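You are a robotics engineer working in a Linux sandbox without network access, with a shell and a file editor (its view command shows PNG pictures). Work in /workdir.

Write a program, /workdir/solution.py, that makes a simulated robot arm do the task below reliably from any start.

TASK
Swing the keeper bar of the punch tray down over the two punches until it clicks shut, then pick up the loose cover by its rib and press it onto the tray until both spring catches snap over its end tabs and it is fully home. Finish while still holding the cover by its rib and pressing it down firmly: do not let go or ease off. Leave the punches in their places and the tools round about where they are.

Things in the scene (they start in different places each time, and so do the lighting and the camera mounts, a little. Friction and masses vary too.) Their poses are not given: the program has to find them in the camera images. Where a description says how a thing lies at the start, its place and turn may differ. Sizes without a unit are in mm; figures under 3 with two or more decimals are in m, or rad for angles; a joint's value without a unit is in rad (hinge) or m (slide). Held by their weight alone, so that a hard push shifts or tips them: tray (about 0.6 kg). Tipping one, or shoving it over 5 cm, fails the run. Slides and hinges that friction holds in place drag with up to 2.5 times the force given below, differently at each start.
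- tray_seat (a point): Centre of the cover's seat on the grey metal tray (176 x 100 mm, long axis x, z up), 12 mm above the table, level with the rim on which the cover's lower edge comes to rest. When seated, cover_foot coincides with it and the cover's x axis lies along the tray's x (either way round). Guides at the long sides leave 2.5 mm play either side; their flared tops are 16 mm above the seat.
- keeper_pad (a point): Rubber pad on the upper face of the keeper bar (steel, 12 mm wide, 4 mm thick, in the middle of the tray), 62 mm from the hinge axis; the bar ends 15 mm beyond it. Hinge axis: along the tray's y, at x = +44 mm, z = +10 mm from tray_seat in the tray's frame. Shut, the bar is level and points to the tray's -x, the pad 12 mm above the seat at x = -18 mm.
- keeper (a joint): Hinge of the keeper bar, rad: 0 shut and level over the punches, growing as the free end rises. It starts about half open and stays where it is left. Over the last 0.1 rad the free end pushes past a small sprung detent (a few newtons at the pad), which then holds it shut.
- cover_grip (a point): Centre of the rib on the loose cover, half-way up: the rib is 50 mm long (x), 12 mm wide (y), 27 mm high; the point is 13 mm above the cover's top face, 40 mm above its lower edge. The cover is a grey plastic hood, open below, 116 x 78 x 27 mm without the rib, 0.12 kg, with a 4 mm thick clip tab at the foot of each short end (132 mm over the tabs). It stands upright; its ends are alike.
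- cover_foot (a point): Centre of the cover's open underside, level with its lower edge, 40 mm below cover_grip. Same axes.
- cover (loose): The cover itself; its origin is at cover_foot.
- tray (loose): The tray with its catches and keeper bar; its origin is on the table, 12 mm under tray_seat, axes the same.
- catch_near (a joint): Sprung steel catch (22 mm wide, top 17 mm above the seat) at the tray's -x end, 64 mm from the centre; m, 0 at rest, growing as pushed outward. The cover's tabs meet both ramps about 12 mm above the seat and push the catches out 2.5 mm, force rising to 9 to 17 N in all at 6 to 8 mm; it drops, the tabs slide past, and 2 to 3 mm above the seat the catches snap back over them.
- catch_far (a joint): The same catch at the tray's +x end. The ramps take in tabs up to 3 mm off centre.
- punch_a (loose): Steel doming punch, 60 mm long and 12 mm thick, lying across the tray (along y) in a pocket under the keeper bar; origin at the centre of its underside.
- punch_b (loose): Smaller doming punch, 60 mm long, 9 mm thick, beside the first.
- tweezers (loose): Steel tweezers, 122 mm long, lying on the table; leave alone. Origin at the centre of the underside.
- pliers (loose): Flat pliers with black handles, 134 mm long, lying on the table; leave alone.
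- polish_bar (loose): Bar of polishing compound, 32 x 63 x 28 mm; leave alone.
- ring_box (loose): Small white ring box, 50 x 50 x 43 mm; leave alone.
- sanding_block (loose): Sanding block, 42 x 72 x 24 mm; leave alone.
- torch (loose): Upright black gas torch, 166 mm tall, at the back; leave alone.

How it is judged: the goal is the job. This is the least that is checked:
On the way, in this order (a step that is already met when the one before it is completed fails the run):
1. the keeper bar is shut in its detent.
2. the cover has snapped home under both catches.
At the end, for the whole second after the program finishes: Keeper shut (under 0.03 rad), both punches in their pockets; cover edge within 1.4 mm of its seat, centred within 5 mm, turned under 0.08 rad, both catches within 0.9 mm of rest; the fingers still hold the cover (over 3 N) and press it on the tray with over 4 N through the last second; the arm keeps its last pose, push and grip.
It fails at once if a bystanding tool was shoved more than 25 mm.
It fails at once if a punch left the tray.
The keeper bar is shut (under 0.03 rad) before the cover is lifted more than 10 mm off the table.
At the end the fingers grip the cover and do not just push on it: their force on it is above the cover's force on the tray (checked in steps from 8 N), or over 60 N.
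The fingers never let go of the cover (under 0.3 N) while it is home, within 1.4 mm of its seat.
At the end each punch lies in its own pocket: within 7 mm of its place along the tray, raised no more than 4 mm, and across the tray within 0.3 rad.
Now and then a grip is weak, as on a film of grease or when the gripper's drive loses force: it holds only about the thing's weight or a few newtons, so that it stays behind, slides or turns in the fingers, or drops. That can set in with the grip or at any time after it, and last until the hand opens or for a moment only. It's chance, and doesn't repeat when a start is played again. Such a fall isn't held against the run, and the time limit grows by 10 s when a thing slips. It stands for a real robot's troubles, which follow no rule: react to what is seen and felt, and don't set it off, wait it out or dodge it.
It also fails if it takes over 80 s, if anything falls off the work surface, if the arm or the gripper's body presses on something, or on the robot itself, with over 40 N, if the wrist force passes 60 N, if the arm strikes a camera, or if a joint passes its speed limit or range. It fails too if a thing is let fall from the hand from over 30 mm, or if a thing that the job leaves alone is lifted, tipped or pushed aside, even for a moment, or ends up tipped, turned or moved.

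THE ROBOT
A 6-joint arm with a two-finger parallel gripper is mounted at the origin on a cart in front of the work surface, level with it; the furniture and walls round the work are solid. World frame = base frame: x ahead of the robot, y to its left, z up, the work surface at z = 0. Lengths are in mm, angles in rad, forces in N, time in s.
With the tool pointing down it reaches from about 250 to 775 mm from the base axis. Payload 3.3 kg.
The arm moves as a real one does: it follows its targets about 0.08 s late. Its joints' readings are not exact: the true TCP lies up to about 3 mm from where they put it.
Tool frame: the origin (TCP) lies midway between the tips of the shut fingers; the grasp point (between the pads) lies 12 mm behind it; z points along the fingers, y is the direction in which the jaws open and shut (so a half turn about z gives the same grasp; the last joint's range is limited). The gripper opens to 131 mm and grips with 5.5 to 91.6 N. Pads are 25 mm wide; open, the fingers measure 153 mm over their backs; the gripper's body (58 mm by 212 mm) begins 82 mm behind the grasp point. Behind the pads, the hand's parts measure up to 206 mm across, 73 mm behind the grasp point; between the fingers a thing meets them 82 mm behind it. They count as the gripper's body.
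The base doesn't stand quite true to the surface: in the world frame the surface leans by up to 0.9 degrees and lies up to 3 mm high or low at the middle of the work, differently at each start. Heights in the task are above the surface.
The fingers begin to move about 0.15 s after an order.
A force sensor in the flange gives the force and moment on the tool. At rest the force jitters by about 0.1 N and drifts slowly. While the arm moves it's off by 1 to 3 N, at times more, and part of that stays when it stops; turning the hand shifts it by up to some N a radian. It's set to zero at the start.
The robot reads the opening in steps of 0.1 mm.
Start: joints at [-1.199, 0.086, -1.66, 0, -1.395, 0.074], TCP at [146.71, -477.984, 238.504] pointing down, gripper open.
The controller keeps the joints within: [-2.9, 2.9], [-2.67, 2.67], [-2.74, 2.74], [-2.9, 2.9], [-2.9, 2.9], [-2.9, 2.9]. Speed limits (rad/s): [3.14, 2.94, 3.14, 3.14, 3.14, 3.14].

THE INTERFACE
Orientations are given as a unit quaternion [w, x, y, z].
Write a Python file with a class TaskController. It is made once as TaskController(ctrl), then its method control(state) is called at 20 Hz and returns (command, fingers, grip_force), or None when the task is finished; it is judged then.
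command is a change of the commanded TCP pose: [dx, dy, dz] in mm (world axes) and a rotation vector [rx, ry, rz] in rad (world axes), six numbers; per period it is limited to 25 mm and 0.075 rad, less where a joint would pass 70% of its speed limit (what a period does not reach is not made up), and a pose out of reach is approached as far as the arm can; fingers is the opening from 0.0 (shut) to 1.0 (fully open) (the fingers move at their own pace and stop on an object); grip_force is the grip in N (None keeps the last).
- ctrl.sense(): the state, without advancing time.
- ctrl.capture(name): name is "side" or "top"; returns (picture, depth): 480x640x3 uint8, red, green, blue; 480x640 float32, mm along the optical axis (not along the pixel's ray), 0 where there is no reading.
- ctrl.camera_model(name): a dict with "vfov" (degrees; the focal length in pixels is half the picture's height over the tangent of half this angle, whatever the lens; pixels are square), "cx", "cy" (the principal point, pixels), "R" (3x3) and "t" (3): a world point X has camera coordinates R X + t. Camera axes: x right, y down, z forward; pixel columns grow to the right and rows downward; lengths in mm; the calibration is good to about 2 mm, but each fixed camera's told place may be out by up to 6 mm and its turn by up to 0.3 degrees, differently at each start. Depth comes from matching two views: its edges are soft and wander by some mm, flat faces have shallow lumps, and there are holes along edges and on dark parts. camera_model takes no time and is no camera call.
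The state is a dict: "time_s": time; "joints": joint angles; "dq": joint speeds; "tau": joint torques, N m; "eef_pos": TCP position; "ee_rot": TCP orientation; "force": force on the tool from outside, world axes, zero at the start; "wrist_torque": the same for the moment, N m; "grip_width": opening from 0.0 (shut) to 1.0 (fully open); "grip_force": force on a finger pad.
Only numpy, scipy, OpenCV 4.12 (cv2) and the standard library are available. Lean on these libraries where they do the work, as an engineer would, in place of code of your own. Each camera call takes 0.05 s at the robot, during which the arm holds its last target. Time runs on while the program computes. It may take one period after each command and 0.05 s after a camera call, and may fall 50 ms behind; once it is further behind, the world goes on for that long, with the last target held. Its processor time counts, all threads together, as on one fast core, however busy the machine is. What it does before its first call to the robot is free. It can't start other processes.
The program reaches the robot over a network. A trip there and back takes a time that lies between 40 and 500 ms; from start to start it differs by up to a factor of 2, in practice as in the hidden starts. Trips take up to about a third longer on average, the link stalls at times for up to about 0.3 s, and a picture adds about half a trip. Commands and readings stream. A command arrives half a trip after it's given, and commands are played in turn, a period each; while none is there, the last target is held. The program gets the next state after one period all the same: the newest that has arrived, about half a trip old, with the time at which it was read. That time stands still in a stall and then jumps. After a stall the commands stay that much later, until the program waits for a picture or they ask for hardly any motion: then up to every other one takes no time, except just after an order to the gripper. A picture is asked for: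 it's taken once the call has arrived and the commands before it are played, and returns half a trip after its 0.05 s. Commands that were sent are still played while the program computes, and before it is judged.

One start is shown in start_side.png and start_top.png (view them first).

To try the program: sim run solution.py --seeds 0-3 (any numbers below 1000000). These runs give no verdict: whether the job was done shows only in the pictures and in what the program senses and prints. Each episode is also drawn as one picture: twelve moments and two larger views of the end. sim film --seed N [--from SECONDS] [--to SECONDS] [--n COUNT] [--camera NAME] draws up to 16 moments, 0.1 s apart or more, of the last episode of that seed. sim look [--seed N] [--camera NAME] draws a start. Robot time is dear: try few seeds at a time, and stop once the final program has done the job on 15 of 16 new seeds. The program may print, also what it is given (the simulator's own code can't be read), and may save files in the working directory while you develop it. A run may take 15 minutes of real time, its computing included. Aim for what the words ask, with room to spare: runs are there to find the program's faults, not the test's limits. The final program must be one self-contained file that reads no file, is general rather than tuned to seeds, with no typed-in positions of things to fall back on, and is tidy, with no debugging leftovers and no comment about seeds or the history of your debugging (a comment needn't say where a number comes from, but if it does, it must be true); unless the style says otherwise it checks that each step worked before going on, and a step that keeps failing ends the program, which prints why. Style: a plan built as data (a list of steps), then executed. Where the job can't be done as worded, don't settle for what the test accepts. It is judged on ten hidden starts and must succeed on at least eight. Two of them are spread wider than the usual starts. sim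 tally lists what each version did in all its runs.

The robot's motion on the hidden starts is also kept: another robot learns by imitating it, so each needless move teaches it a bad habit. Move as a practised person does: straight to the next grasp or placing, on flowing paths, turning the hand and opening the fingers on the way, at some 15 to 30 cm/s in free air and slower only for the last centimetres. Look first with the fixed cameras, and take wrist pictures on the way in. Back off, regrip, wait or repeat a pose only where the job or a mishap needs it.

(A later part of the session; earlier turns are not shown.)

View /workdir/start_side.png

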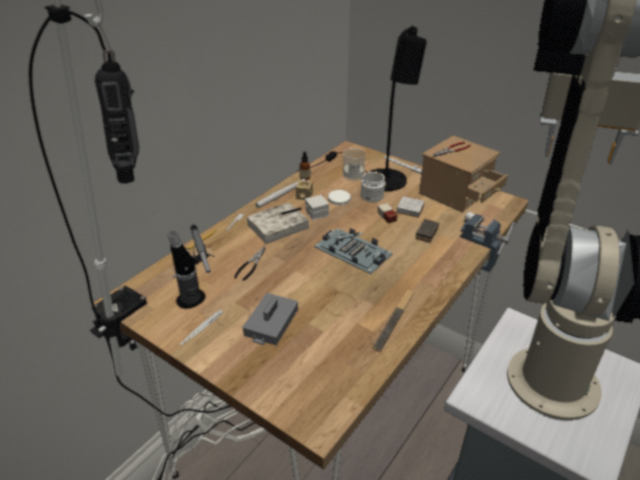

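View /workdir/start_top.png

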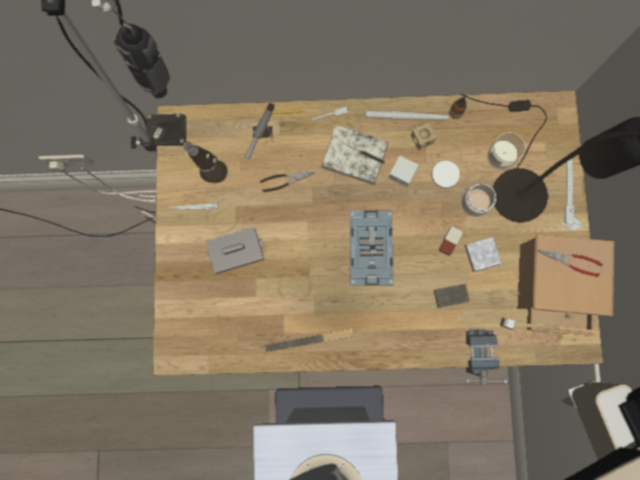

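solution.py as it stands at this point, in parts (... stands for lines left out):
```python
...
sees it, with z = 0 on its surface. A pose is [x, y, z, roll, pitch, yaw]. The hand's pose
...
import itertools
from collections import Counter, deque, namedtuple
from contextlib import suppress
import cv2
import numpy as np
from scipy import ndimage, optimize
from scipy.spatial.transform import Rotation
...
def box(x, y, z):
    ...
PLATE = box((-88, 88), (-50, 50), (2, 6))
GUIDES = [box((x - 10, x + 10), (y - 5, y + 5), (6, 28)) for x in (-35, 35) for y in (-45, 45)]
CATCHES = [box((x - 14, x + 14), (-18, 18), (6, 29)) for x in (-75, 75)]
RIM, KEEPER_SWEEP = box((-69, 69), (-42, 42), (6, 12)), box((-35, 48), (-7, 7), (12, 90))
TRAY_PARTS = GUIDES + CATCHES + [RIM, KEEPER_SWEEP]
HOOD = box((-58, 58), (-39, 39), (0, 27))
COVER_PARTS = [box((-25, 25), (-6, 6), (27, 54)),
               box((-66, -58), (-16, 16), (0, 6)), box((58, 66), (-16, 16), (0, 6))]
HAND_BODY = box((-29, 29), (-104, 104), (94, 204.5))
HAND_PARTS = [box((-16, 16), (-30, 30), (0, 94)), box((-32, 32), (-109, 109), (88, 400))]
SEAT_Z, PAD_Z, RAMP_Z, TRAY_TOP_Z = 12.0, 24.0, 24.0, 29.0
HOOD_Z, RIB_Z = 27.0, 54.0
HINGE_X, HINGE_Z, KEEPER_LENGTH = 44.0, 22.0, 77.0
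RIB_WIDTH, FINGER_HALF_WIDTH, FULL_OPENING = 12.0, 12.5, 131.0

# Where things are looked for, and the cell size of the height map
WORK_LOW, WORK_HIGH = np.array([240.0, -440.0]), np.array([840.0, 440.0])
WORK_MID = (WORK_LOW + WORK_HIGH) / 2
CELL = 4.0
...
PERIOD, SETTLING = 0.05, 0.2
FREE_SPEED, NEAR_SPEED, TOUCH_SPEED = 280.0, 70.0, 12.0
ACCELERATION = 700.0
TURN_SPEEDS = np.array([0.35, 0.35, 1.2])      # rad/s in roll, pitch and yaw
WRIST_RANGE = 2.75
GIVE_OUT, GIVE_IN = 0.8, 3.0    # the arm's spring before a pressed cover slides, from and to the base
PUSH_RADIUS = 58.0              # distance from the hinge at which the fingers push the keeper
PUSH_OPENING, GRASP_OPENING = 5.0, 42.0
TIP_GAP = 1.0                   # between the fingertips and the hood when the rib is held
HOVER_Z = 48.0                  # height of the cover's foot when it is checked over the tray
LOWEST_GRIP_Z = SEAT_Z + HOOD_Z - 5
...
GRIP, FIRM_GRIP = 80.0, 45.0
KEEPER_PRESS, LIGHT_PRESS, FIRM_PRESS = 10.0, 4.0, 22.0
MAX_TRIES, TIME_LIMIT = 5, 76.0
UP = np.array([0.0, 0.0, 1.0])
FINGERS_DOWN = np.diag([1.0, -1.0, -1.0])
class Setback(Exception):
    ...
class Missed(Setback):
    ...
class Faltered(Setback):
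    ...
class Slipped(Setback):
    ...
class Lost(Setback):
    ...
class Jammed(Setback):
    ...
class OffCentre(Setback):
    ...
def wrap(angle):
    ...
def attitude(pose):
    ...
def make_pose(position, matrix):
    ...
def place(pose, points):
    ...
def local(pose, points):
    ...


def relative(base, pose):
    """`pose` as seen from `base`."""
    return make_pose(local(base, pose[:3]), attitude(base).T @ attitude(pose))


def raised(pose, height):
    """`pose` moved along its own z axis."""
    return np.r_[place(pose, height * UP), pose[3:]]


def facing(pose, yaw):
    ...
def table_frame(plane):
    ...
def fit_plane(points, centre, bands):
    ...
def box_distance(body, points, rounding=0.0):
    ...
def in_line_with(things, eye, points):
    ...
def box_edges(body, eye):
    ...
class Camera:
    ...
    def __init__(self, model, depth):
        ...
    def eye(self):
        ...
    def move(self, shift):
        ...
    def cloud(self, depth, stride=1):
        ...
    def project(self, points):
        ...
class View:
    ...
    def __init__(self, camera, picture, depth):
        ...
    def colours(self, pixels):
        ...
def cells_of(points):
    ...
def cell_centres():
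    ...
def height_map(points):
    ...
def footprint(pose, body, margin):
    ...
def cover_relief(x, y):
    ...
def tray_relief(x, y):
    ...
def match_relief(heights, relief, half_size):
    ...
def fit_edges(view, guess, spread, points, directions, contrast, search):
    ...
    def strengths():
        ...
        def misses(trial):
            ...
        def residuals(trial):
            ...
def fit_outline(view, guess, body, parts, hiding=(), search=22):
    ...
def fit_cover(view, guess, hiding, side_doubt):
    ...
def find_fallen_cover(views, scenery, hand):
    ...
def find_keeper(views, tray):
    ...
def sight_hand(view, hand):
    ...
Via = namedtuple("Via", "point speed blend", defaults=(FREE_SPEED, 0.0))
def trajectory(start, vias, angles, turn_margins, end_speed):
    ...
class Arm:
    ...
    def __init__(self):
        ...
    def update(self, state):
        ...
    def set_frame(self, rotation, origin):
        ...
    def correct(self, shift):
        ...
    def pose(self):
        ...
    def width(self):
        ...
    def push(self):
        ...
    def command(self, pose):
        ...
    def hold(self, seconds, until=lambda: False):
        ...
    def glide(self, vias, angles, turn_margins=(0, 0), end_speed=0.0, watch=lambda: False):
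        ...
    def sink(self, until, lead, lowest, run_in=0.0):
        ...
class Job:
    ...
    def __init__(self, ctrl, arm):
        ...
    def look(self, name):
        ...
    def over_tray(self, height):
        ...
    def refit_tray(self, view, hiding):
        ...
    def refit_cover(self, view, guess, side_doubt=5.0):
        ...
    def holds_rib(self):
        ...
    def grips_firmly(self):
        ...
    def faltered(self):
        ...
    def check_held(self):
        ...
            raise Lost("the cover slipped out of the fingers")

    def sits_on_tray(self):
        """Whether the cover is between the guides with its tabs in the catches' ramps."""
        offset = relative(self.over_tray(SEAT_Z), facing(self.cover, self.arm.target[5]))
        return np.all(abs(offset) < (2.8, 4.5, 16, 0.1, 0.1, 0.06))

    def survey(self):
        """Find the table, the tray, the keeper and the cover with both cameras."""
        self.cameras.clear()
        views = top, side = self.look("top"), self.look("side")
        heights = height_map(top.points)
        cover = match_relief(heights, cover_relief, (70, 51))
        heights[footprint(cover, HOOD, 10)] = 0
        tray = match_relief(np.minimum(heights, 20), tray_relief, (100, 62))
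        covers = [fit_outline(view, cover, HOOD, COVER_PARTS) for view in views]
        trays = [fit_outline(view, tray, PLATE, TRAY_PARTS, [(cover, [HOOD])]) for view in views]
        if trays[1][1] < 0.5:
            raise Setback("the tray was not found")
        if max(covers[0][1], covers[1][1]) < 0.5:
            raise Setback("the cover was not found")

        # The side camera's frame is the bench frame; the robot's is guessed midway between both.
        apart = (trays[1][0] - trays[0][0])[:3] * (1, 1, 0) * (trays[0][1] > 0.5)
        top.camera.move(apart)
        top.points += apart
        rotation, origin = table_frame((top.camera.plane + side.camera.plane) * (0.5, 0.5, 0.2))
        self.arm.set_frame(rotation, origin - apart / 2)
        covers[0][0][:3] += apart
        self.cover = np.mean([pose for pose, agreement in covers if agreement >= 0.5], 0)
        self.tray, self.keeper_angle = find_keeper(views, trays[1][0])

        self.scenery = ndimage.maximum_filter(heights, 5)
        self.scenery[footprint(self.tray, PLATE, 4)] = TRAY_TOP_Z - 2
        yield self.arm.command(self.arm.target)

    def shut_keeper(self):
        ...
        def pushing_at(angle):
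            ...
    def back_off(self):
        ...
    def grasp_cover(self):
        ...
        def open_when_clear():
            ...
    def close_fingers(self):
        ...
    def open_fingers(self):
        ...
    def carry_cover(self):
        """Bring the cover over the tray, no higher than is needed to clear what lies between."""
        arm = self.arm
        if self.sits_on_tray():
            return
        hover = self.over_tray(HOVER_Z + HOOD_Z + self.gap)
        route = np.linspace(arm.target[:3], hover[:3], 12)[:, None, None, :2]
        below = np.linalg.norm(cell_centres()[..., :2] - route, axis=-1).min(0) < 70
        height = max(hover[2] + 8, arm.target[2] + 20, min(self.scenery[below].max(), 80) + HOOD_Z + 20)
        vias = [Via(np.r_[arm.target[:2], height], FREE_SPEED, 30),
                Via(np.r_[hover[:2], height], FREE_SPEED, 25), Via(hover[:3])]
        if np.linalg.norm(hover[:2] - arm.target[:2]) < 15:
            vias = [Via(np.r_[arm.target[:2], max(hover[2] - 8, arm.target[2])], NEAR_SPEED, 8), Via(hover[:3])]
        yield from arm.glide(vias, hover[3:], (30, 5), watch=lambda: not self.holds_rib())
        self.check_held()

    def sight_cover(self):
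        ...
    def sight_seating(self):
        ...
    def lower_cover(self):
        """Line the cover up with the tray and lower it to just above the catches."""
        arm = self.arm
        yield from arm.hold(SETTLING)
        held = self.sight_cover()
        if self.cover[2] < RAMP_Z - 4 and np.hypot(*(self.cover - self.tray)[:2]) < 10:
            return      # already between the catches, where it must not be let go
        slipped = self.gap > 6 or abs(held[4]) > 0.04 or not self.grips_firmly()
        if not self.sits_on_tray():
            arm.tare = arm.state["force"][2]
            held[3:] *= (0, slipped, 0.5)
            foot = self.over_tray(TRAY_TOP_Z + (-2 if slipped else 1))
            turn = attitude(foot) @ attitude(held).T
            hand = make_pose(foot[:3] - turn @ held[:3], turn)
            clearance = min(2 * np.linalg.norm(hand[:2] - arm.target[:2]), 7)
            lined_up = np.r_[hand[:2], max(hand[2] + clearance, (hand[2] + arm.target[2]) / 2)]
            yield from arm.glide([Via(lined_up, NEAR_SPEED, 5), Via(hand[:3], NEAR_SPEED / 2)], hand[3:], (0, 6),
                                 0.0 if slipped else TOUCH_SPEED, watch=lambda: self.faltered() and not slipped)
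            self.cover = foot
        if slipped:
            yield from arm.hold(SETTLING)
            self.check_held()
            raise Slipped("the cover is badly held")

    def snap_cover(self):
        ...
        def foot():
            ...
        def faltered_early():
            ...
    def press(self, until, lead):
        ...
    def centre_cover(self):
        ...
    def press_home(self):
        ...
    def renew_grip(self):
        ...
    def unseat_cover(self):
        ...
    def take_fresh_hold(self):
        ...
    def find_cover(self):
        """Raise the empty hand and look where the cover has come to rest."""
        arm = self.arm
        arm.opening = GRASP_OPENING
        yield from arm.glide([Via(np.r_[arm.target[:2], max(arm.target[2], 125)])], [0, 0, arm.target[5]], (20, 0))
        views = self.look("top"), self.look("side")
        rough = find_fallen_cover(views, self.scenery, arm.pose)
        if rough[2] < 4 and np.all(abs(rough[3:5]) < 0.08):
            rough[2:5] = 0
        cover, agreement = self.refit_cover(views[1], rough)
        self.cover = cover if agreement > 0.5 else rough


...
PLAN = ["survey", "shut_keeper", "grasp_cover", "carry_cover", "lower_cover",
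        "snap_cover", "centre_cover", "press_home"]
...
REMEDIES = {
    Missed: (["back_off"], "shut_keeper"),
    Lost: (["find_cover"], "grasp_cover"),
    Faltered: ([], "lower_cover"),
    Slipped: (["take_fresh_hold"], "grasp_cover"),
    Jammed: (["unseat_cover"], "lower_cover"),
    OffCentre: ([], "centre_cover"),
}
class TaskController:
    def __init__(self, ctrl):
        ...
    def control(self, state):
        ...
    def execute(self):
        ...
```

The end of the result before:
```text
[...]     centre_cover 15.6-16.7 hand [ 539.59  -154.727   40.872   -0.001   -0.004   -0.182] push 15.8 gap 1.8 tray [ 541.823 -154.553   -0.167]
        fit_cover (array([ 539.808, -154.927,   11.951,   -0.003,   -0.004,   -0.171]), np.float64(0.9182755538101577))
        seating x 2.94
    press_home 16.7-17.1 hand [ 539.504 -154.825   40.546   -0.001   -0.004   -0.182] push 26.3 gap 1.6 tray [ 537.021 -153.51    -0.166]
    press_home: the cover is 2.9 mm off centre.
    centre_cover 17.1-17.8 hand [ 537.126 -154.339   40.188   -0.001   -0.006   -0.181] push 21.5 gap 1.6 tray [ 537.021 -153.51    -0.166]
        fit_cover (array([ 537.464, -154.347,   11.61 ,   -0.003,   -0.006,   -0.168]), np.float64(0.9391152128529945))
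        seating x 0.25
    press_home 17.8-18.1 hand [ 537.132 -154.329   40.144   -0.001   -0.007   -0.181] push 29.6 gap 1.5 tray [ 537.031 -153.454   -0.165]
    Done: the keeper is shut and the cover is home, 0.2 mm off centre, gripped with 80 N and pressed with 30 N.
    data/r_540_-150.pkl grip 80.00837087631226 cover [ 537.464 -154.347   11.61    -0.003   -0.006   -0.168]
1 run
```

```bash
cd /workdir; python3 - <<'E'
s=open('solution.py').read()
def R(a,b):
    global s
    assert s.count(a)==1,a
    s=s.replace(a,b)
R('''    def survey(self):''','''    def lower_tab(self):
        """Height of the lower of the cover's two tabs."""
        return self.cover[2] - TAB_X * abs(np.sin(self.cover[4]))

    def is_caught(self):
        """Whether a tab is down in its catch, so that the cover must be neither lifted nor let go."""
        offset = relative(self.over_tray(0), facing(self.cover, self.arm.target[5]))
        return self.lower_tab() < RAMP_Z - 4 and np.hypot(*offset[:2]) < 10 and abs(offset[5]) < 0.12

    def survey(self):''')
R("HOOD_Z, RIB_Z = 27.0, 54.0","HOOD_Z, RIB_Z, TAB_X = 27.0, 54.0, 64.0")
R("""        if self.sits_on_tray():
            return
        hover""","""        if self.sits_on_tray() or self.is_caught():
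            return
        hover""")
i=s.index("        if self.cover[2] < RAMP_Z - 4 and np.hypot"); j=s.index("        slipped = self.gap")
s=s[:i]+'''        if self.is_caught():
            if abs(self.cover[4]) > 0.015:
                level = np.r_[self.cover[:2], max(self.lower_tab(), SEAT_Z + 1.5), 0, 0, self.cover[5]]
                hand = holding(level, held)
                yield from arm.glide([Via(hand[:3], TOUCH_SPEED / 2)], hand[3:])
            return
'''+s[j:]
R("""            turn = attitude(foot) @ attitude(held).T
            hand = make_pose(foot[:3] - turn @ held[:3], turn)
""","""            hand = holding(foot, held)
""")
R('''def raised(pose, height):''','''def holding(pose, held):
    """The hand's pose that brings a thing to `pose`, when it has the pose `held` in the hand."""
    turn = attitude(pose) @ attitude(held).T
    return make_pose(pose[:3] - turn @ held[:3], turn)


def raised(pose, height):''')
R("""        self.cover = cover if agreement > 0.5 else rough
""","""        self.cover = cover if agreement > 0.5 else rough
        self.refit_tray(views[1], [(arm.pose, HAND_PARTS), (self.cover, [HOOD] + COVER_PARTS)])
""")
open('solution.py','w').write(s)
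E
F='grep -v -e survey -e find_keeper -e sight_hand -e drawn -e shut_keeper'
(cat solution.py devtail.py f_drop.py; echo DIST=20) > devA.py;  sim run devA.py --seeds 12-13 | $F
```

```text
seed 12: ran (23.06 s, 0.56 s of it while the program computed)
  peaks (forces smoothed over 0.04 s; joint_speed as a share of its limit): {'wrist_N': 27.13, 'joint_speed': 0.28}
  printed:
    grasp_cover 4.8-7.7 hand [437.892 112.715  28.161   0.001  -0.      1.3  ] push 6.7 gap 1.0 tray [ 544.276 -155.262   -0.186]
    INJECT drop
    carry_cover 7.7-9.9 hand [ 543.413 -155.283   78.732   -0.001    0.002   -0.185] push -0.5 gap 1.0 tray [ 544.276 -155.262   -0.186]
    carry_cover: the cover slipped out of the fingers.
        find_fallen_cover [ 549.524 -151.753   11.084    0.028    0.022    3.038]
        fit_cover (array([ 551.302, -158.27 ,   11.378,    0.023,    0.025,    3.007]), np.float64(0.7398881987623024))
    find_cover 9.9-10.8 hand [ 544.74  -155.517  126.163   -0.      -0.003   -0.186] push 0.1 gap 1.0 tray [ 544.642 -155.302   -0.185]
    grasp_cover 10.8-12.2 hand [ 550.74  -157.689   39.504   -0.023   -0.025   -0.134] push 16.1 gap 1.0 tray [ 544.642 -155.302   -0.185]
    carry_cover 12.2-12.2 hand [ 550.74  -157.689   39.504   -0.023   -0.025   -0.134] push 16.1 gap 1.0 tray [ 544.642 -155.302   -0.185]
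        fit_cover (array([ 550.378, -158.596,   11.854,   -0.022,   -0.023,   -0.127]), np.float64(0.9298973347930013))
    lower_cover 12.2-13.1 hand [ 551.24  -156.655   40.46    -0.009   -0.009   -0.129] push 1.4 gap 0.7 tray [ 544.717 -155.518   -0.182]
        fit_cover (array([ 550.186, -158.023,   12.879,   -0.002,   -0.001,   -0.124]), np.float64(0.9007430673603822))
        seating x 6.40
    snap_cover 13.1-13.4 hand [ 551.583 -157.951   40.619   -0.002   -0.003   -0.132] push 7.1 gap 0.7 tray [ 544.978 -154.879   -0.165]
    centre_cover 13.4-14.6 hand [ 544.867 -157.314   40.241   -0.002   -0.003   -0.133] push 7.4 gap 0.7 tray [ 544.978 -154.879   -0.165]
        fit_cover (array([ 544.272, -157.445,   11.866,   -0.003,   -0.007,   -0.126]), np.float64(0.9040538171286265))
        seating x 3.95
    press_home 14.6-17.9 hand [ 545.775 -157.522   39.581   -0.002   -0.007   -0.133] push 21.3 gap 0.7 tray [ 540.579 -154.765   -0.156]
    press_home: the cover is 4.0 mm off centre.
    centre_cover 17.9-18.7 hand [ 543.247 -156.944   39.745   -0.003   -0.008   -0.133] push 10.4 gap 0.7 tray [ 540.579 -154.765   -0.156]
        fit_cover (array([ 541.694, -157.002,   11.762,   -0.003,   -0.007,   -0.121]), np.float64(0.9725112218989382))
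        seating x 1.27
    press_home 18.7-21.6 hand [ 543.029 -156.962   39.479   -0.003   -0.008   -0.133] push 21.8 gap 0.7 tray [ 540.551 -154.799   -0.156]
    Done: the keeper is shut and the cover is home, 1.3 mm off centre, gripped with 80 N and pressed with 22 N.
    data/r_540_-150.pkl grip 79.8274576663971 cover [ 541.694 -157.002   11.762   -0.003   -0.007   -0.121]
seed 13: ran (17.87 s, 0.38 s of it while the program computed)
  peaks (forces smoothed over 0.04 s; joint_speed as a share of its limit): {'wrist_N': 22.96, 'joint_speed': 0.26}
  printed:
    grasp_cover 5.5-8.6 hand [ 560.105 -239.651   28.209   -0.      -0.001   -1.523] push 1.7 gap 1.0 tray [483.306 149.404   0.028]
    INJECT drop
    carry_cover 8.6-11.1 hand [483.467 149.188  79.441  -0.     -0.003   0.029] push -0.1 gap 1.0 tray [483.306 149.404   0.028]
    carry_cover: the cover slipped out of the fingers.
        find_fallen_cover [490.634 151.595  11.96   -0.012   0.025   3.087]
        fit_cover (array([486.577, 149.841,  11.817,  -0.011,   0.021,   3.118]), np.float64(0.7660020839199786))
    find_cover 11.1-12.0 hand [483.494 149.951 125.731   0.     -0.002   0.03 ] push -0.4 gap 1.0 tray [483.516 149.799   0.036]
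    grasp_cover 12.0-13.3 hand [485.921 149.197  39.902   0.011  -0.021  -0.024] push 9.2 gap 1.0 tray [483.516 149.799   0.036]
    carry_cover 13.3-13.3 hand [485.921 149.197  39.902   0.011  -0.021  -0.024] push 9.2 gap 1.0 tray [483.516 149.799   0.036]
        fit_cover (array([486.139, 148.773,  12.398,   0.013,  -0.019,  -0.014]), np.float64(0.9666739835244861))
    lower_cover 13.3-14.0 hand [485.871 149.215  40.012   0.01   -0.018  -0.027] push 1.7 gap 0.5 tray [483.572 149.41    0.028]
        fit_cover (array([487.04 , 147.809,  12.843,   0.002,  -0.003,  -0.016]), np.float64(0.9779459589585067))
        seating x 3.87
    snap_cover 14.0-14.4 hand [487.264 148.5    40.397  -0.     -0.005  -0.028] push 11.5 gap 0.6 tray [483.653 148.886   0.022]
    centre_cover 14.4-15.2 hand [483.511 148.659  40.27   -0.002  -0.005  -0.028] push 9.8 gap 0.6 tray [483.653 148.886   0.022]
        fit_cover (array([483.242, 147.83 ,  12.468,   0.   ,  -0.004,  -0.019]), np.float64(0.9441687386691429))
        seating x -0.14
    press_home 15.2-16.5 hand [483.382 148.601  39.969  -0.002  -0.005  -0.028] push 22.4 gap 0.5 tray [483.639 148.865   0.022]
    Done: the keeper is shut and the cover is home, 0.1 mm off centre, gripped with 80 N and pressed with 22 N.
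    data/r_480_150.pkl grip 80.01451134681702 cover [483.242 147.83   12.468   0.     -0.004  -0.019]
2 run
```

```bash
cd /workdir; python3 - <<'E'
s=open('solution.py').read()
a=s[s.index("            if abs(self.cover[4]) > 0.015:"):s.index("                hand = holding(level, held)")]
s=s.replace(a,'''            level = np.r_[self.cover[:2], self.over_tray(max(self.lower_tab(), SEAT_Z + 1.5))[2:]]
            if np.abs(level - self.cover)[3:].max() > 0.02:
''')
s=s.replace('''        """Line the cover up with the tray and lower it to just above the catches."""''','''        """Line the cover up with the tray and lower it to just above the catches, if not yet in them."""''')
open('solution.py','w').write(s)
E
(cat solution.py devtail.py f_drop.py; echo DIST=20) > devA.py;  sim run devA.py --seeds 13-13 | tail -9 | cut -c1-170
sim run solution.py --seeds 200-203 | grep -v drawn; sim run solution.py --seeds 204-207 | grep -v drawn
```

```text
    snap_cover 13.8-14.6 hand [487.136 149.792  39.989   0.007  -0.007   0.011] push 6.8 gap 0.9 tray [483.474 149.539   0.031]
    centre_cover 14.6-15.5 hand [483.406 148.745  39.947   0.008  -0.01    0.01 ] push 16.9 gap 0.9 tray [483.474 149.539   0.031]
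        fit_cover (array([483.722, 148.279,  12.031,   0.009,  -0.008,   0.017]), np.float64(0.9561039797919797))
        seating x 0.24
    press_home 15.5-15.9 hand [483.426 148.743  39.92    0.008  -0.01    0.01 ] push 24.1 gap 0.9 tray [483.456 149.542   0.031]
    Done: the keeper is shut and the cover is home, 0.2 mm off centre, gripped with 80 N and pressed with 24 N.
    data/r_480_150.pkl grip 80.02344489097595 cover [483.722 148.279  12.031   0.009  -0.008   0.017]
seed 13 drawn, picture: /workdir/pics/film_57_13.png
1 run
seed 200: ran (15.87 s, 0.45 s of it while the program computed)
  peaks (forces smoothed over 0.04 s; joint_speed as a share of its limit): {'wrist_N': 33.06, 'joint_speed': 0.35}
  printed:
    Done: the keeper is shut and the cover is home, 0.1 mm off centre, gripped with 80 N and pressed with 33 N.
seed 201: ran (16.21 s, 0.42 s of it while the program computed)
  peaks (forces smoothed over 0.04 s; joint_speed as a share of its limit): {'wrist_N': 22.96, 'joint_speed': 0.5}
  printed:
    Done: the keeper is shut and the cover is home, 0.5 mm off centre, gripped with 80 N and pressed with 24 N.
seed 202: ran (16.08 s, 0.56 s of it while the program computed)
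  peaks (forces smoothed over 0.04 s; joint_speed as a share of its limit): {'wrist_N': 25.91, 'joint_speed': 0.23}
  printed:
    Done: the keeper is shut and the cover is home, 0.3 mm off centre, gripped with 80 N and pressed with 27 N.
seed 203: ran (16.2 s, 0.47 s of it while the program computed)
  peaks (forces smoothed over 0.04 s; joint_speed as a share of its limit): {'wrist_N': 22.05, 'joint_speed': 0.34}
  printed:
    Done: the keeper is shut and the cover is home, 0.1 mm off centre, gripped with 80 N and pressed with 23 N.
4 run
seed 204: ran (16.14 s, 0.53 s of it while the program computed)
  peaks (forces smoothed over 0.04 s; joint_speed as a share of its limit): {'wrist_N': 25.23, 'joint_speed': 0.23}
  printed:
    Done: the keeper is shut and the cover is home, 0.6 mm off centre, gripped with 80 N and pressed with 25 N.
seed 205: ran (14.39 s, 0.45 s of it while the program computed)
  peaks (forces smoothed over 0.04 s; joint_speed as a share of its limit): {'wrist_N': 25.67, 'joint_speed': 0.24}
  printed:
    Done: the keeper is shut and the cover is home, 0.7 mm off centre, gripped with 80 N and pressed with 26 N.
seed 206: ran (17.15 s, 0.45 s of it while the program computed)
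  peaks (forces smoothed over 0.04 s; joint_speed as a share of its limit): {'wrist_N': 30.35, 'joint_speed': 0.54}
  printed:
    Done: the keeper is shut and the cover is home, 0.8 mm off centre, gripped with 80 N and pressed with 31 N.
seed 207: ran (16.43 s, 0.47 s of it while the program computed)
  peaks (forces smoothed over 0.04 s; joint_speed as a share of its limit): {'wrist_N': 26.23, 'joint_speed': 0.29}
  printed:
    Done: the keeper is shut and the cover is home, 0.8 mm off centre, gripped with 80 N and pressed with 27 N.
4 run
```

```bash
cd /workdir; sim run solution.py --seeds 208-211 | grep -v drawn; sim run solution.py --seeds 212-215 | grep -v drawn; python3 - <<'E'
import cv2,glob,numpy as np
for name,seeds in (('a',range(200,208)),('b',range(208,216))):
    t=[]
    for s in seeds:
        im=cv2.imread(glob.glob(f'pics/film_*_{s}.png')[0]); 
        first=cv2.resize(im[60:200,40:260],(440,280)); last=im[675+120:675+400,600+80:600+520]
        t.append(np.hstack([first,last]))
    cv2.imwrite(name+'.png',np.vstack([np.hstack(t[i:i+2]) for i in range(0,8,2)]))
E
```

View /workdir/a.png

View /workdir/b.png

```text
seed 208: ran (15.82 s, 0.48 s of it while the program computed)
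  peaks (forces smoothed over 0.04 s; joint_speed as a share of its limit): {'wrist_N': 25.59, 'joint_speed': 0.52}
  printed:
    Done: the keeper is shut and the cover is home, 0.4 mm off centre, gripped with 80 N and pressed with 26 N.
seed 209: ran (13.5 s, 0.43 s of it while the program computed)
  peaks (forces smoothed over 0.04 s; joint_speed as a share of its limit): {'wrist_N': 21.84, 'joint_speed': 0.31}
  printed:
    Done: the keeper is shut and the cover is home, 0.7 mm off centre, gripped with 80 N and pressed with 22 N.
seed 210: ran (14.89 s, 0.48 s of it while the program computed)
  peaks (forces smoothed over 0.04 s; joint_speed as a share of its limit): {'wrist_N': 25.92, 'joint_speed': 0.2}
  printed:
    Done: the keeper is shut and the cover is home, 0.4 mm off centre, gripped with 80 N and pressed with 28 N.
seed 211: ran (18.73 s, 0.63 s of it while the program computed)
  peaks (forces smoothed over 0.04 s; joint_speed as a share of its limit): {'wrist_N': 23.2, 'joint_speed': 0.28}
  printed:
    lower_cover: the cover is badly held.
    Done: the keeper is shut and the cover is home, 0.4 mm off centre, gripped with 80 N and pressed with 24 N.
4 run
seed 212: ran (15.22 s, 0.47 s of it while the program computed)
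  peaks (forces smoothed over 0.04 s; joint_speed as a share of its limit): {'wrist_N': 26.87, 'joint_speed': 0.32}
  printed:
    Done: the keeper is shut and the cover is home, 0.6 mm off centre, gripped with 80 N and pressed with 28 N.
seed 213: ran (15.18 s, 0.4 s of it while the program computed)
  peaks (forces smoothed over 0.04 s; joint_speed as a share of its limit): {'wrist_N': 26.79, 'joint_speed': 0.5}
  printed:
    Done: the keeper is shut and the cover is home, 0.8 mm off centre, gripped with 80 N and pressed with 27 N.
seed 214: ran (16.67 s, 0.49 s of it while the program computed)
  peaks (forces smoothed over 0.04 s; joint_speed as a share of its limit): {'wrist_N': 27.72, 'joint_speed': 0.25}
  printed:
    Done: the keeper is shut and the cover is home, 1.2 mm off centre, gripped with 80 N and pressed with 21 N.
seed 215: ran (16.2 s, 0.4 s of it while the program computed)
  peaks (forces smoothed over 0.04 s; joint_speed as a share of its limit): {'wrist_N': 23.51, 'joint_speed': 0.22}
  printed:
    Done: the keeper is shut and the cover is home, 0.5 mm off centre, gripped with 80 N and pressed with 24 N.
4 run
```

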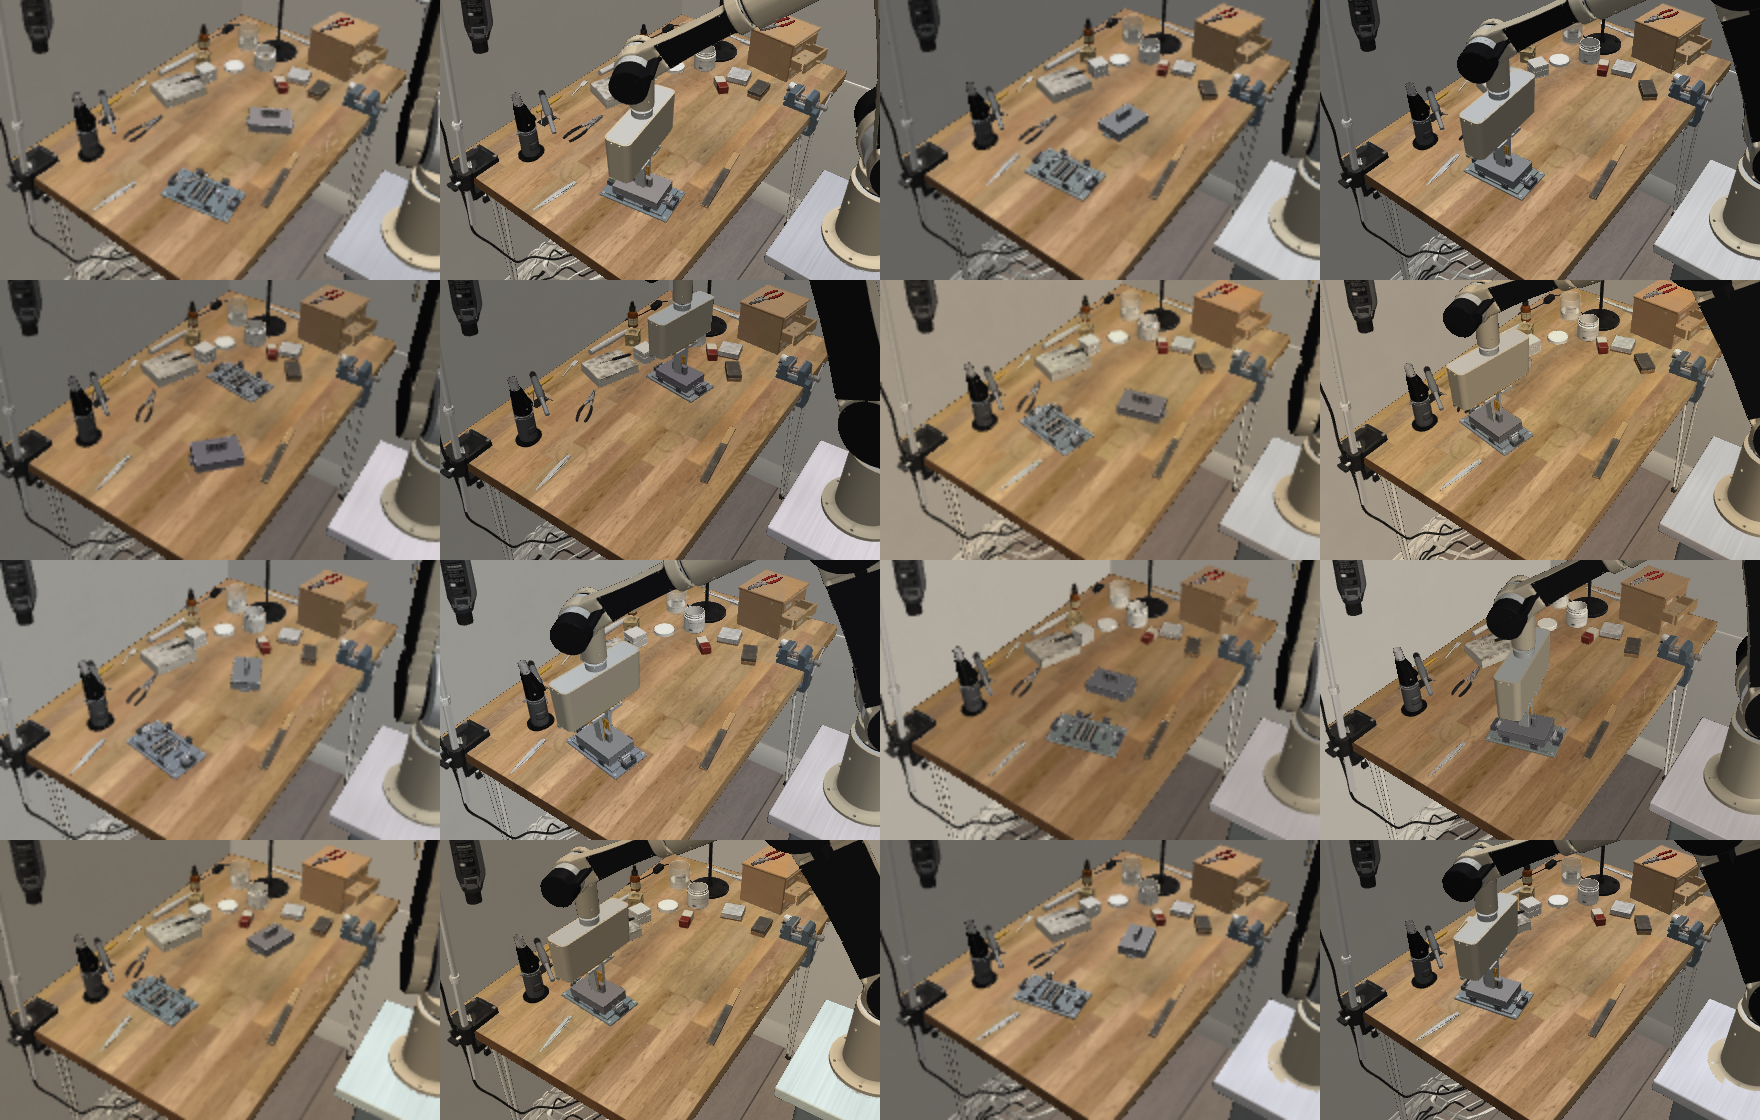

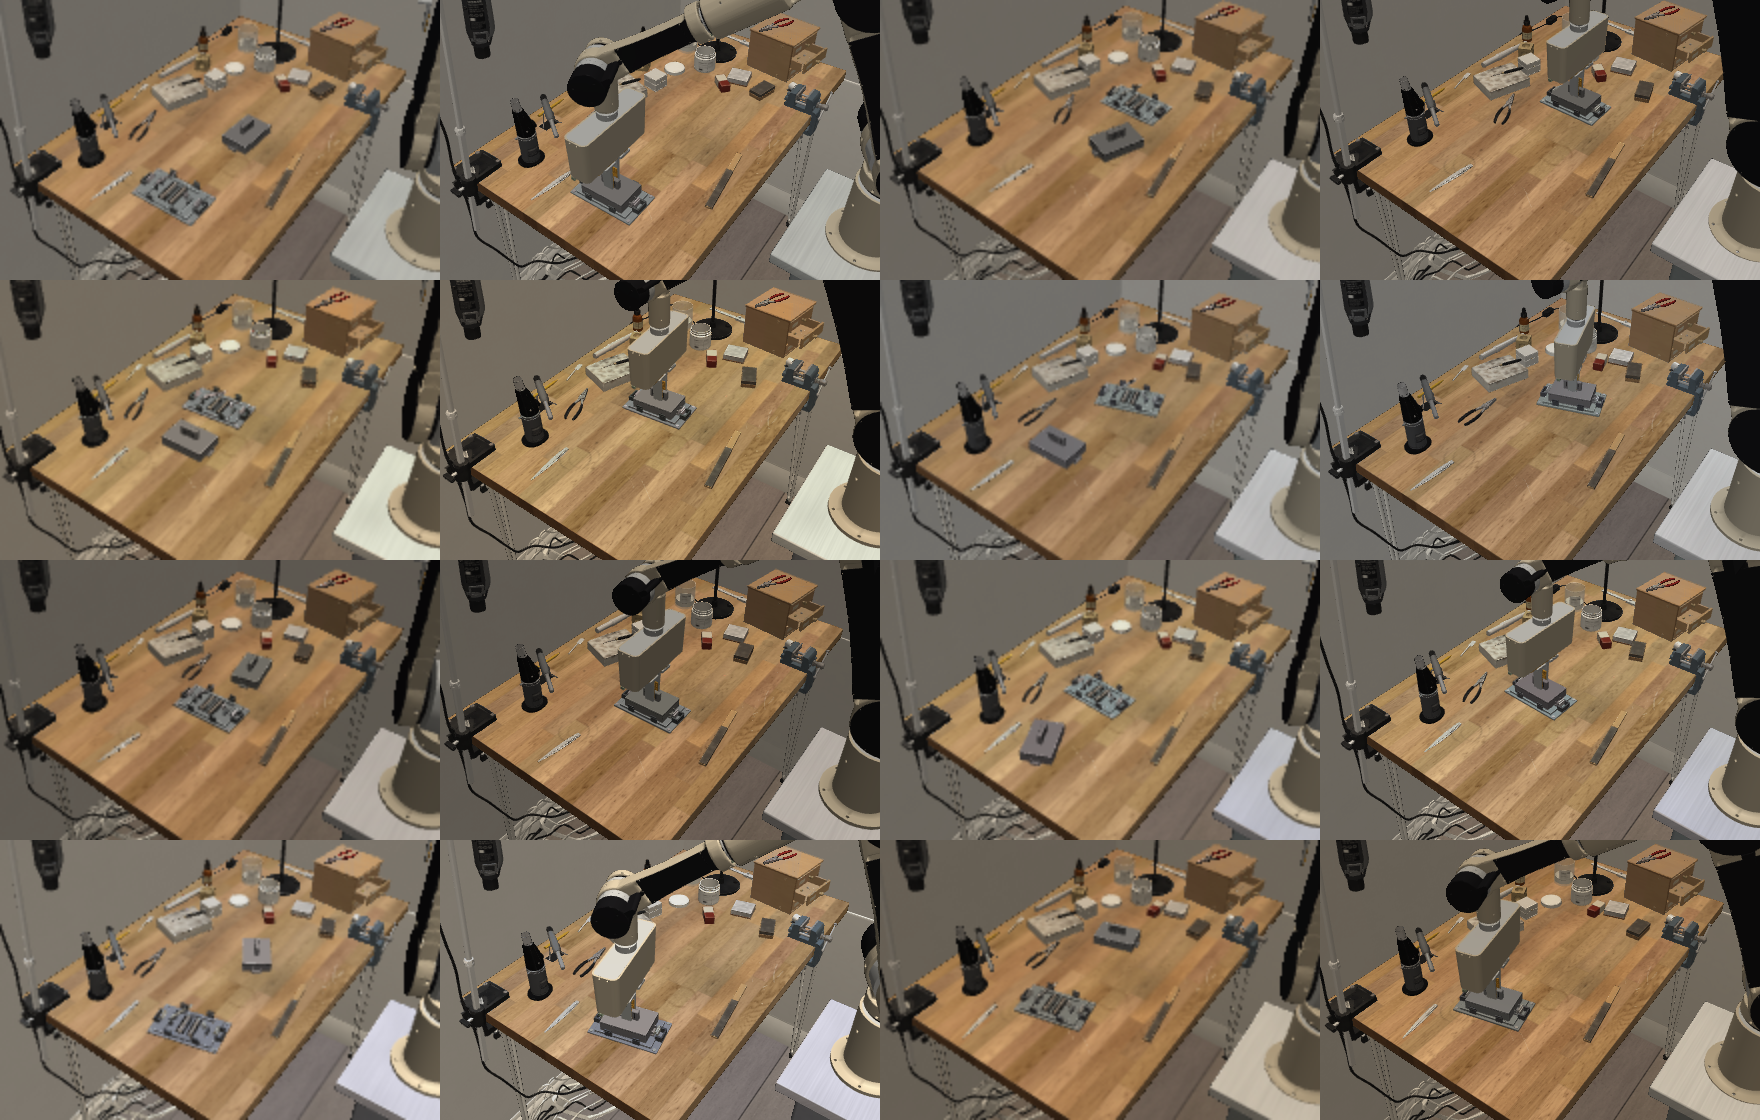

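```bash
cd /workdir; sim film --seed 211 --from 7.5 --to 14 --n 12 --camera side; cat solution.py devtail.py > dev.py; sim run dev.py --seeds 211-211 | cut -c1-160; sim tally | tail -30; grep -n -i -E "seed|debug|open\(|pickle" solution.py; wc -l solution.py
```

```text
picture: /workdir/pics/part_1_211.png
seed 211: ran (15.9 s, 0.45 s of it while the program computed)
  peaks (forces smoothed over 0.04 s; joint_speed as a share of its limit): {'wrist_N': 27.86, 'joint_speed': 0.29}
  printed:
        find_keeper (array([ 529.868, -114.043,   -0.   ,   -0.   ,    0.   ,    0.294]), np.float64(0.68))
    survey 0.0-0.5 hand [ 144.066 -474.076  239.445    0.003   -0.006   -1.273] push -0.2 gap 1.0 tray [ 529.868 -114.043    0.294]
        sight_hand [0.495 0.647 0.463]
    shut_keeper 0.5-5.4 hand [ 529.604 -114.187   23.061   -0.      -0.001    0.294] push 15.6 gap 1.0 tray [ 529.862 -114.079    0.295]
    grasp_cover 5.4-8.1 hand [564.445 157.611  28.165  -0.     -0.      0.004] push 2.9 gap 1.0 tray [ 529.862 -114.079    0.295]
    carry_cover 8.1-9.9 hand [ 529.515 -110.586   85.995    0.001   -0.003    0.291] push 0.1 gap 1.0 tray [ 529.862 -114.079    0.295]
        fit_cover (array([ 531.126, -114.373,   49.998,    0.002,    0.001,    0.301]), np.float64(0.813895137909985))
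    lower_cover 9.9-10.8 hand [ 528.863 -114.087   61.614    0.       0.       0.291] push -0.6 gap 0.2 tray [ 529.805 -114.016    0.294]
        fit_cover (array([ 529.263, -114.407,   13.068,    0.   ,    0.001,    0.292]), np.float64(0.8473932551979815))
        seating x 3.94
    snap_cover 10.8-13.1 hand [ 529.206 -114.337   39.704   -0.      -0.001    0.29 ] push 11.8 gap 0.0 tray [ 525.63  -114.783    0.297]
    centre_cover 13.1-14.1 hand [ 526.691 -113.948   39.665   -0.003   -0.005    0.294] push 21.3 gap 0.0 tray [ 525.63  -114.783    0.297]
        fit_cover (array([ 526.814, -114.104,   12.998,   -0.002,   -0.003,    0.295]), np.float64(0.8401023455778605))
        seating x 1.66
    press_home 14.1-14.5 hand [ 526.664 -113.956   39.617   -0.003   -0.005    0.294] push 28.4 gap 0.0 tray [ 525.632 -114.79     0.297]
    Done: the keeper is shut and the cover is home, 1.7 mm off centre, gripped with 80 N and pressed with 28 N.
    data/r_530_-110.pkl grip 79.99781727790833 cover [ 527.072 -114.527   12.62    -0.002   -0.003    0.295]
seed 211 drawn, picture: /workdir/pics/film_74_211.png
1 run
versions 1-8: 23 runs
version 9, devB.py: 1 runs, on seeds 7; peak wrist force 23 N, highest fall 1 mm, largest shift of a thing to be left alone 0 mm
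version 10, devC.py: 1 runs, on seeds 3; peak wrist force 35 N, highest fall 0 mm, largest shift of a thing to be left alone 0 mm
version 11, dev.py: 4 runs, on seeds 8-11; peak wrist force 30 N, highest fall 16 mm, largest shift of a thing to be left alone 0 mm
version 12, dev.py: 6 runs, on seeds 7-8,12-15; peak wrist force 33 N, highest fall 0 mm, largest shift of a thing to be left alone 0 mm
version 13, solution.py: 16 runs, on seeds 100-115; peak wrist force 28 N, highest fall 0 mm, largest shift of a thing to be left alone 0 mm
version 14, dev.py: 1 runs, on seeds 110; peak wrist force 33 N, highest fall 0 mm, largest shift of a thing to be left alone 0 mm
version 15, dev.py: 1 runs, on seeds 110; peak wrist force 24 N, highest fall 0 mm, largest shift of a thing to be left alone 0 mm
version 16, devA.py: 1 runs, on seeds 12; peak wrist force 24 N, highest fall 15 mm, largest shift of a thing to be left alone 0 mm
version 17, devA.py: 2 runs, on seeds 12-13; peak wrist force 27 N, highest fall 21 mm, largest shift of a thing to be left alone 0 mm
version 18, devA.py: 1 runs, on seeds 13; peak wrist force 24 N, highest fall 14 mm, largest shift of a thing to be left alone 0 mm
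version 19, solution.py as it stands: 16 runs, on seeds 200-215; peak wrist force 33 N, highest fall 1 mm, largest shift of a thing to be left alone 0 mm
version 20, dev.py: 1 runs, on seeds 211; peak wrist force 28 N, highest fall 0 mm, largest shift of a thing to be left alone 0 mm
946 solution.py
```

View /workdir/pics/part_1_211.png

```bash
cd /workdir; mkdir -p scratch; mv dev*.py ex*.py f_*.py grab.py l.py p1.py p2.py rel.py t[0-9]*.py v*.py coarse.pkl a.png b*.png data scratch/; rm -rf __pycache__; ls; sed -n 1,75p solution.py
```

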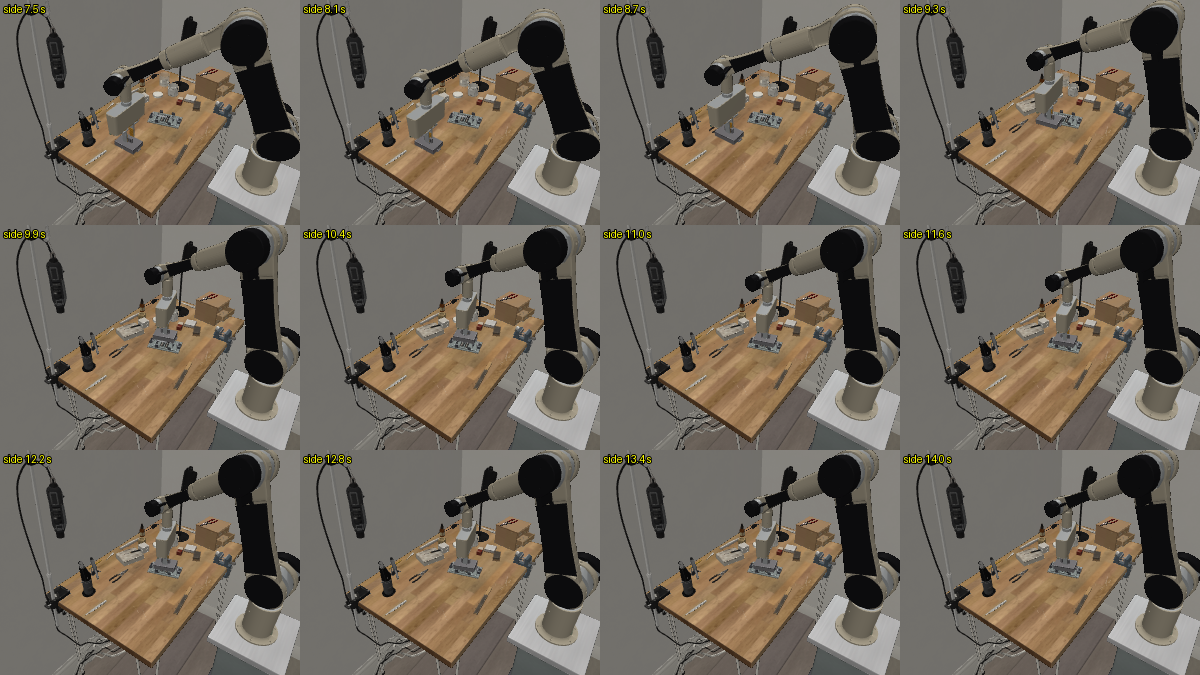

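```text
pics
scratch
solution.py
start_side.png
start_top.png
"""Shut the punch tray's keeper bar, then press the cover home and keep holding it.

Lengths are in mm. Everything is planned in the bench frame: the table as the side camera
sees it, with z = 0 on its surface. A pose is [x, y, z, roll, pitch, yaw]. The hand's pose
is that of its fingertips, with z pointing up the fingers.
"""
import itertools
from collections import Counter, deque, namedtuple
from contextlib import suppress

import cv2
import numpy as np
from scipy import ndimage, optimize
from scipy.spatial.transform import Rotation

cv2.setNumThreads(1)


def box(x, y, z):
    return np.array([x, y, z], float).T


# Shapes, each in its own frame
PLATE = box((-88, 88), (-50, 50), (2, 6))
GUIDES = [box((x - 10, x + 10), (y - 5, y + 5), (6, 28)) for x in (-35, 35) for y in (-45, 45)]
CATCHES = [box((x - 14, x + 14), (-18, 18), (6, 29)) for x in (-75, 75)]
RIM, KEEPER_SWEEP = box((-69, 69), (-42, 42), (6, 12)), box((-35, 48), (-7, 7), (12, 90))
TRAY_PARTS = GUIDES + CATCHES + [RIM, KEEPER_SWEEP]
HOOD = box((-58, 58), (-39, 39), (0, 27))
COVER_PARTS = [box((-25, 25), (-6, 6), (27, 54)),
               box((-66, -58), (-16, 16), (0, 6)), box((58, 66), (-16, 16), (0, 6))]
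HAND_BODY = box((-29, 29), (-104, 104), (94, 204.5))
HAND_PARTS = [box((-16, 16), (-30, 30), (0, 94)), box((-32, 32), (-109, 109), (88, 400))]
SEAT_Z, PAD_Z, RAMP_Z, TRAY_TOP_Z = 12.0, 24.0, 24.0, 29.0
HOOD_Z, RIB_Z, TAB_X = 27.0, 54.0, 64.0
HINGE_X, HINGE_Z, KEEPER_LENGTH = 44.0, 22.0, 77.0
RIB_WIDTH, FINGER_HALF_WIDTH, FULL_OPENING = 12.0, 12.5, 131.0

# Where things are looked for, and the cell size of the height map
WORK_LOW, WORK_HIGH = np.array([240.0, -440.0]), np.array([840.0, 440.0])
WORK_MID = (WORK_LOW + WORK_HIGH) / 2
CELL = 4.0

# Motion
PERIOD, SETTLING = 0.05, 0.2
FREE_SPEED, NEAR_SPEED, TOUCH_SPEED = 280.0, 70.0, 12.0
ACCELERATION = 700.0
TURN_SPEEDS = np.array([0.35, 0.35, 1.2])      # rad/s in roll, pitch and yaw
WRIST_RANGE = 2.75
GIVE_OUT, GIVE_IN = 0.8, 3.0    # the arm's spring before a pressed cover slides, from and to the base
PUSH_RADIUS = 58.0              # distance from the hinge at which the fingers push the keeper
PUSH_OPENING, GRASP_OPENING = 5.0, 42.0
TIP_GAP = 1.0                   # between the fingertips and the hood when the rib is held
HOVER_Z = 48.0                  # height of the cover's foot when it is checked over the tray
LOWEST_GRIP_Z = SEAT_Z + HOOD_Z - 5

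# Forces, N
GRIP, FIRM_GRIP = 80.0, 45.0
KEEPER_PRESS, LIGHT_PRESS, FIRM_PRESS = 10.0, 4.0, 22.0

MAX_TRIES, TIME_LIMIT = 5, 76.0
UP = np.array([0.0, 0.0, 1.0])
FINGERS_DOWN = np.diag([1.0, -1.0, -1.0])


class Setback(Exception):
    """A step did not do what it should. Unless there is a remedy, it is simply tried again."""


class Missed(Setback):
    """The fingers did not shut the keeper."""


class Faltered(Setback):
    """The grip gave way, if only for a moment, so the cover may have moved in the hand."""
```

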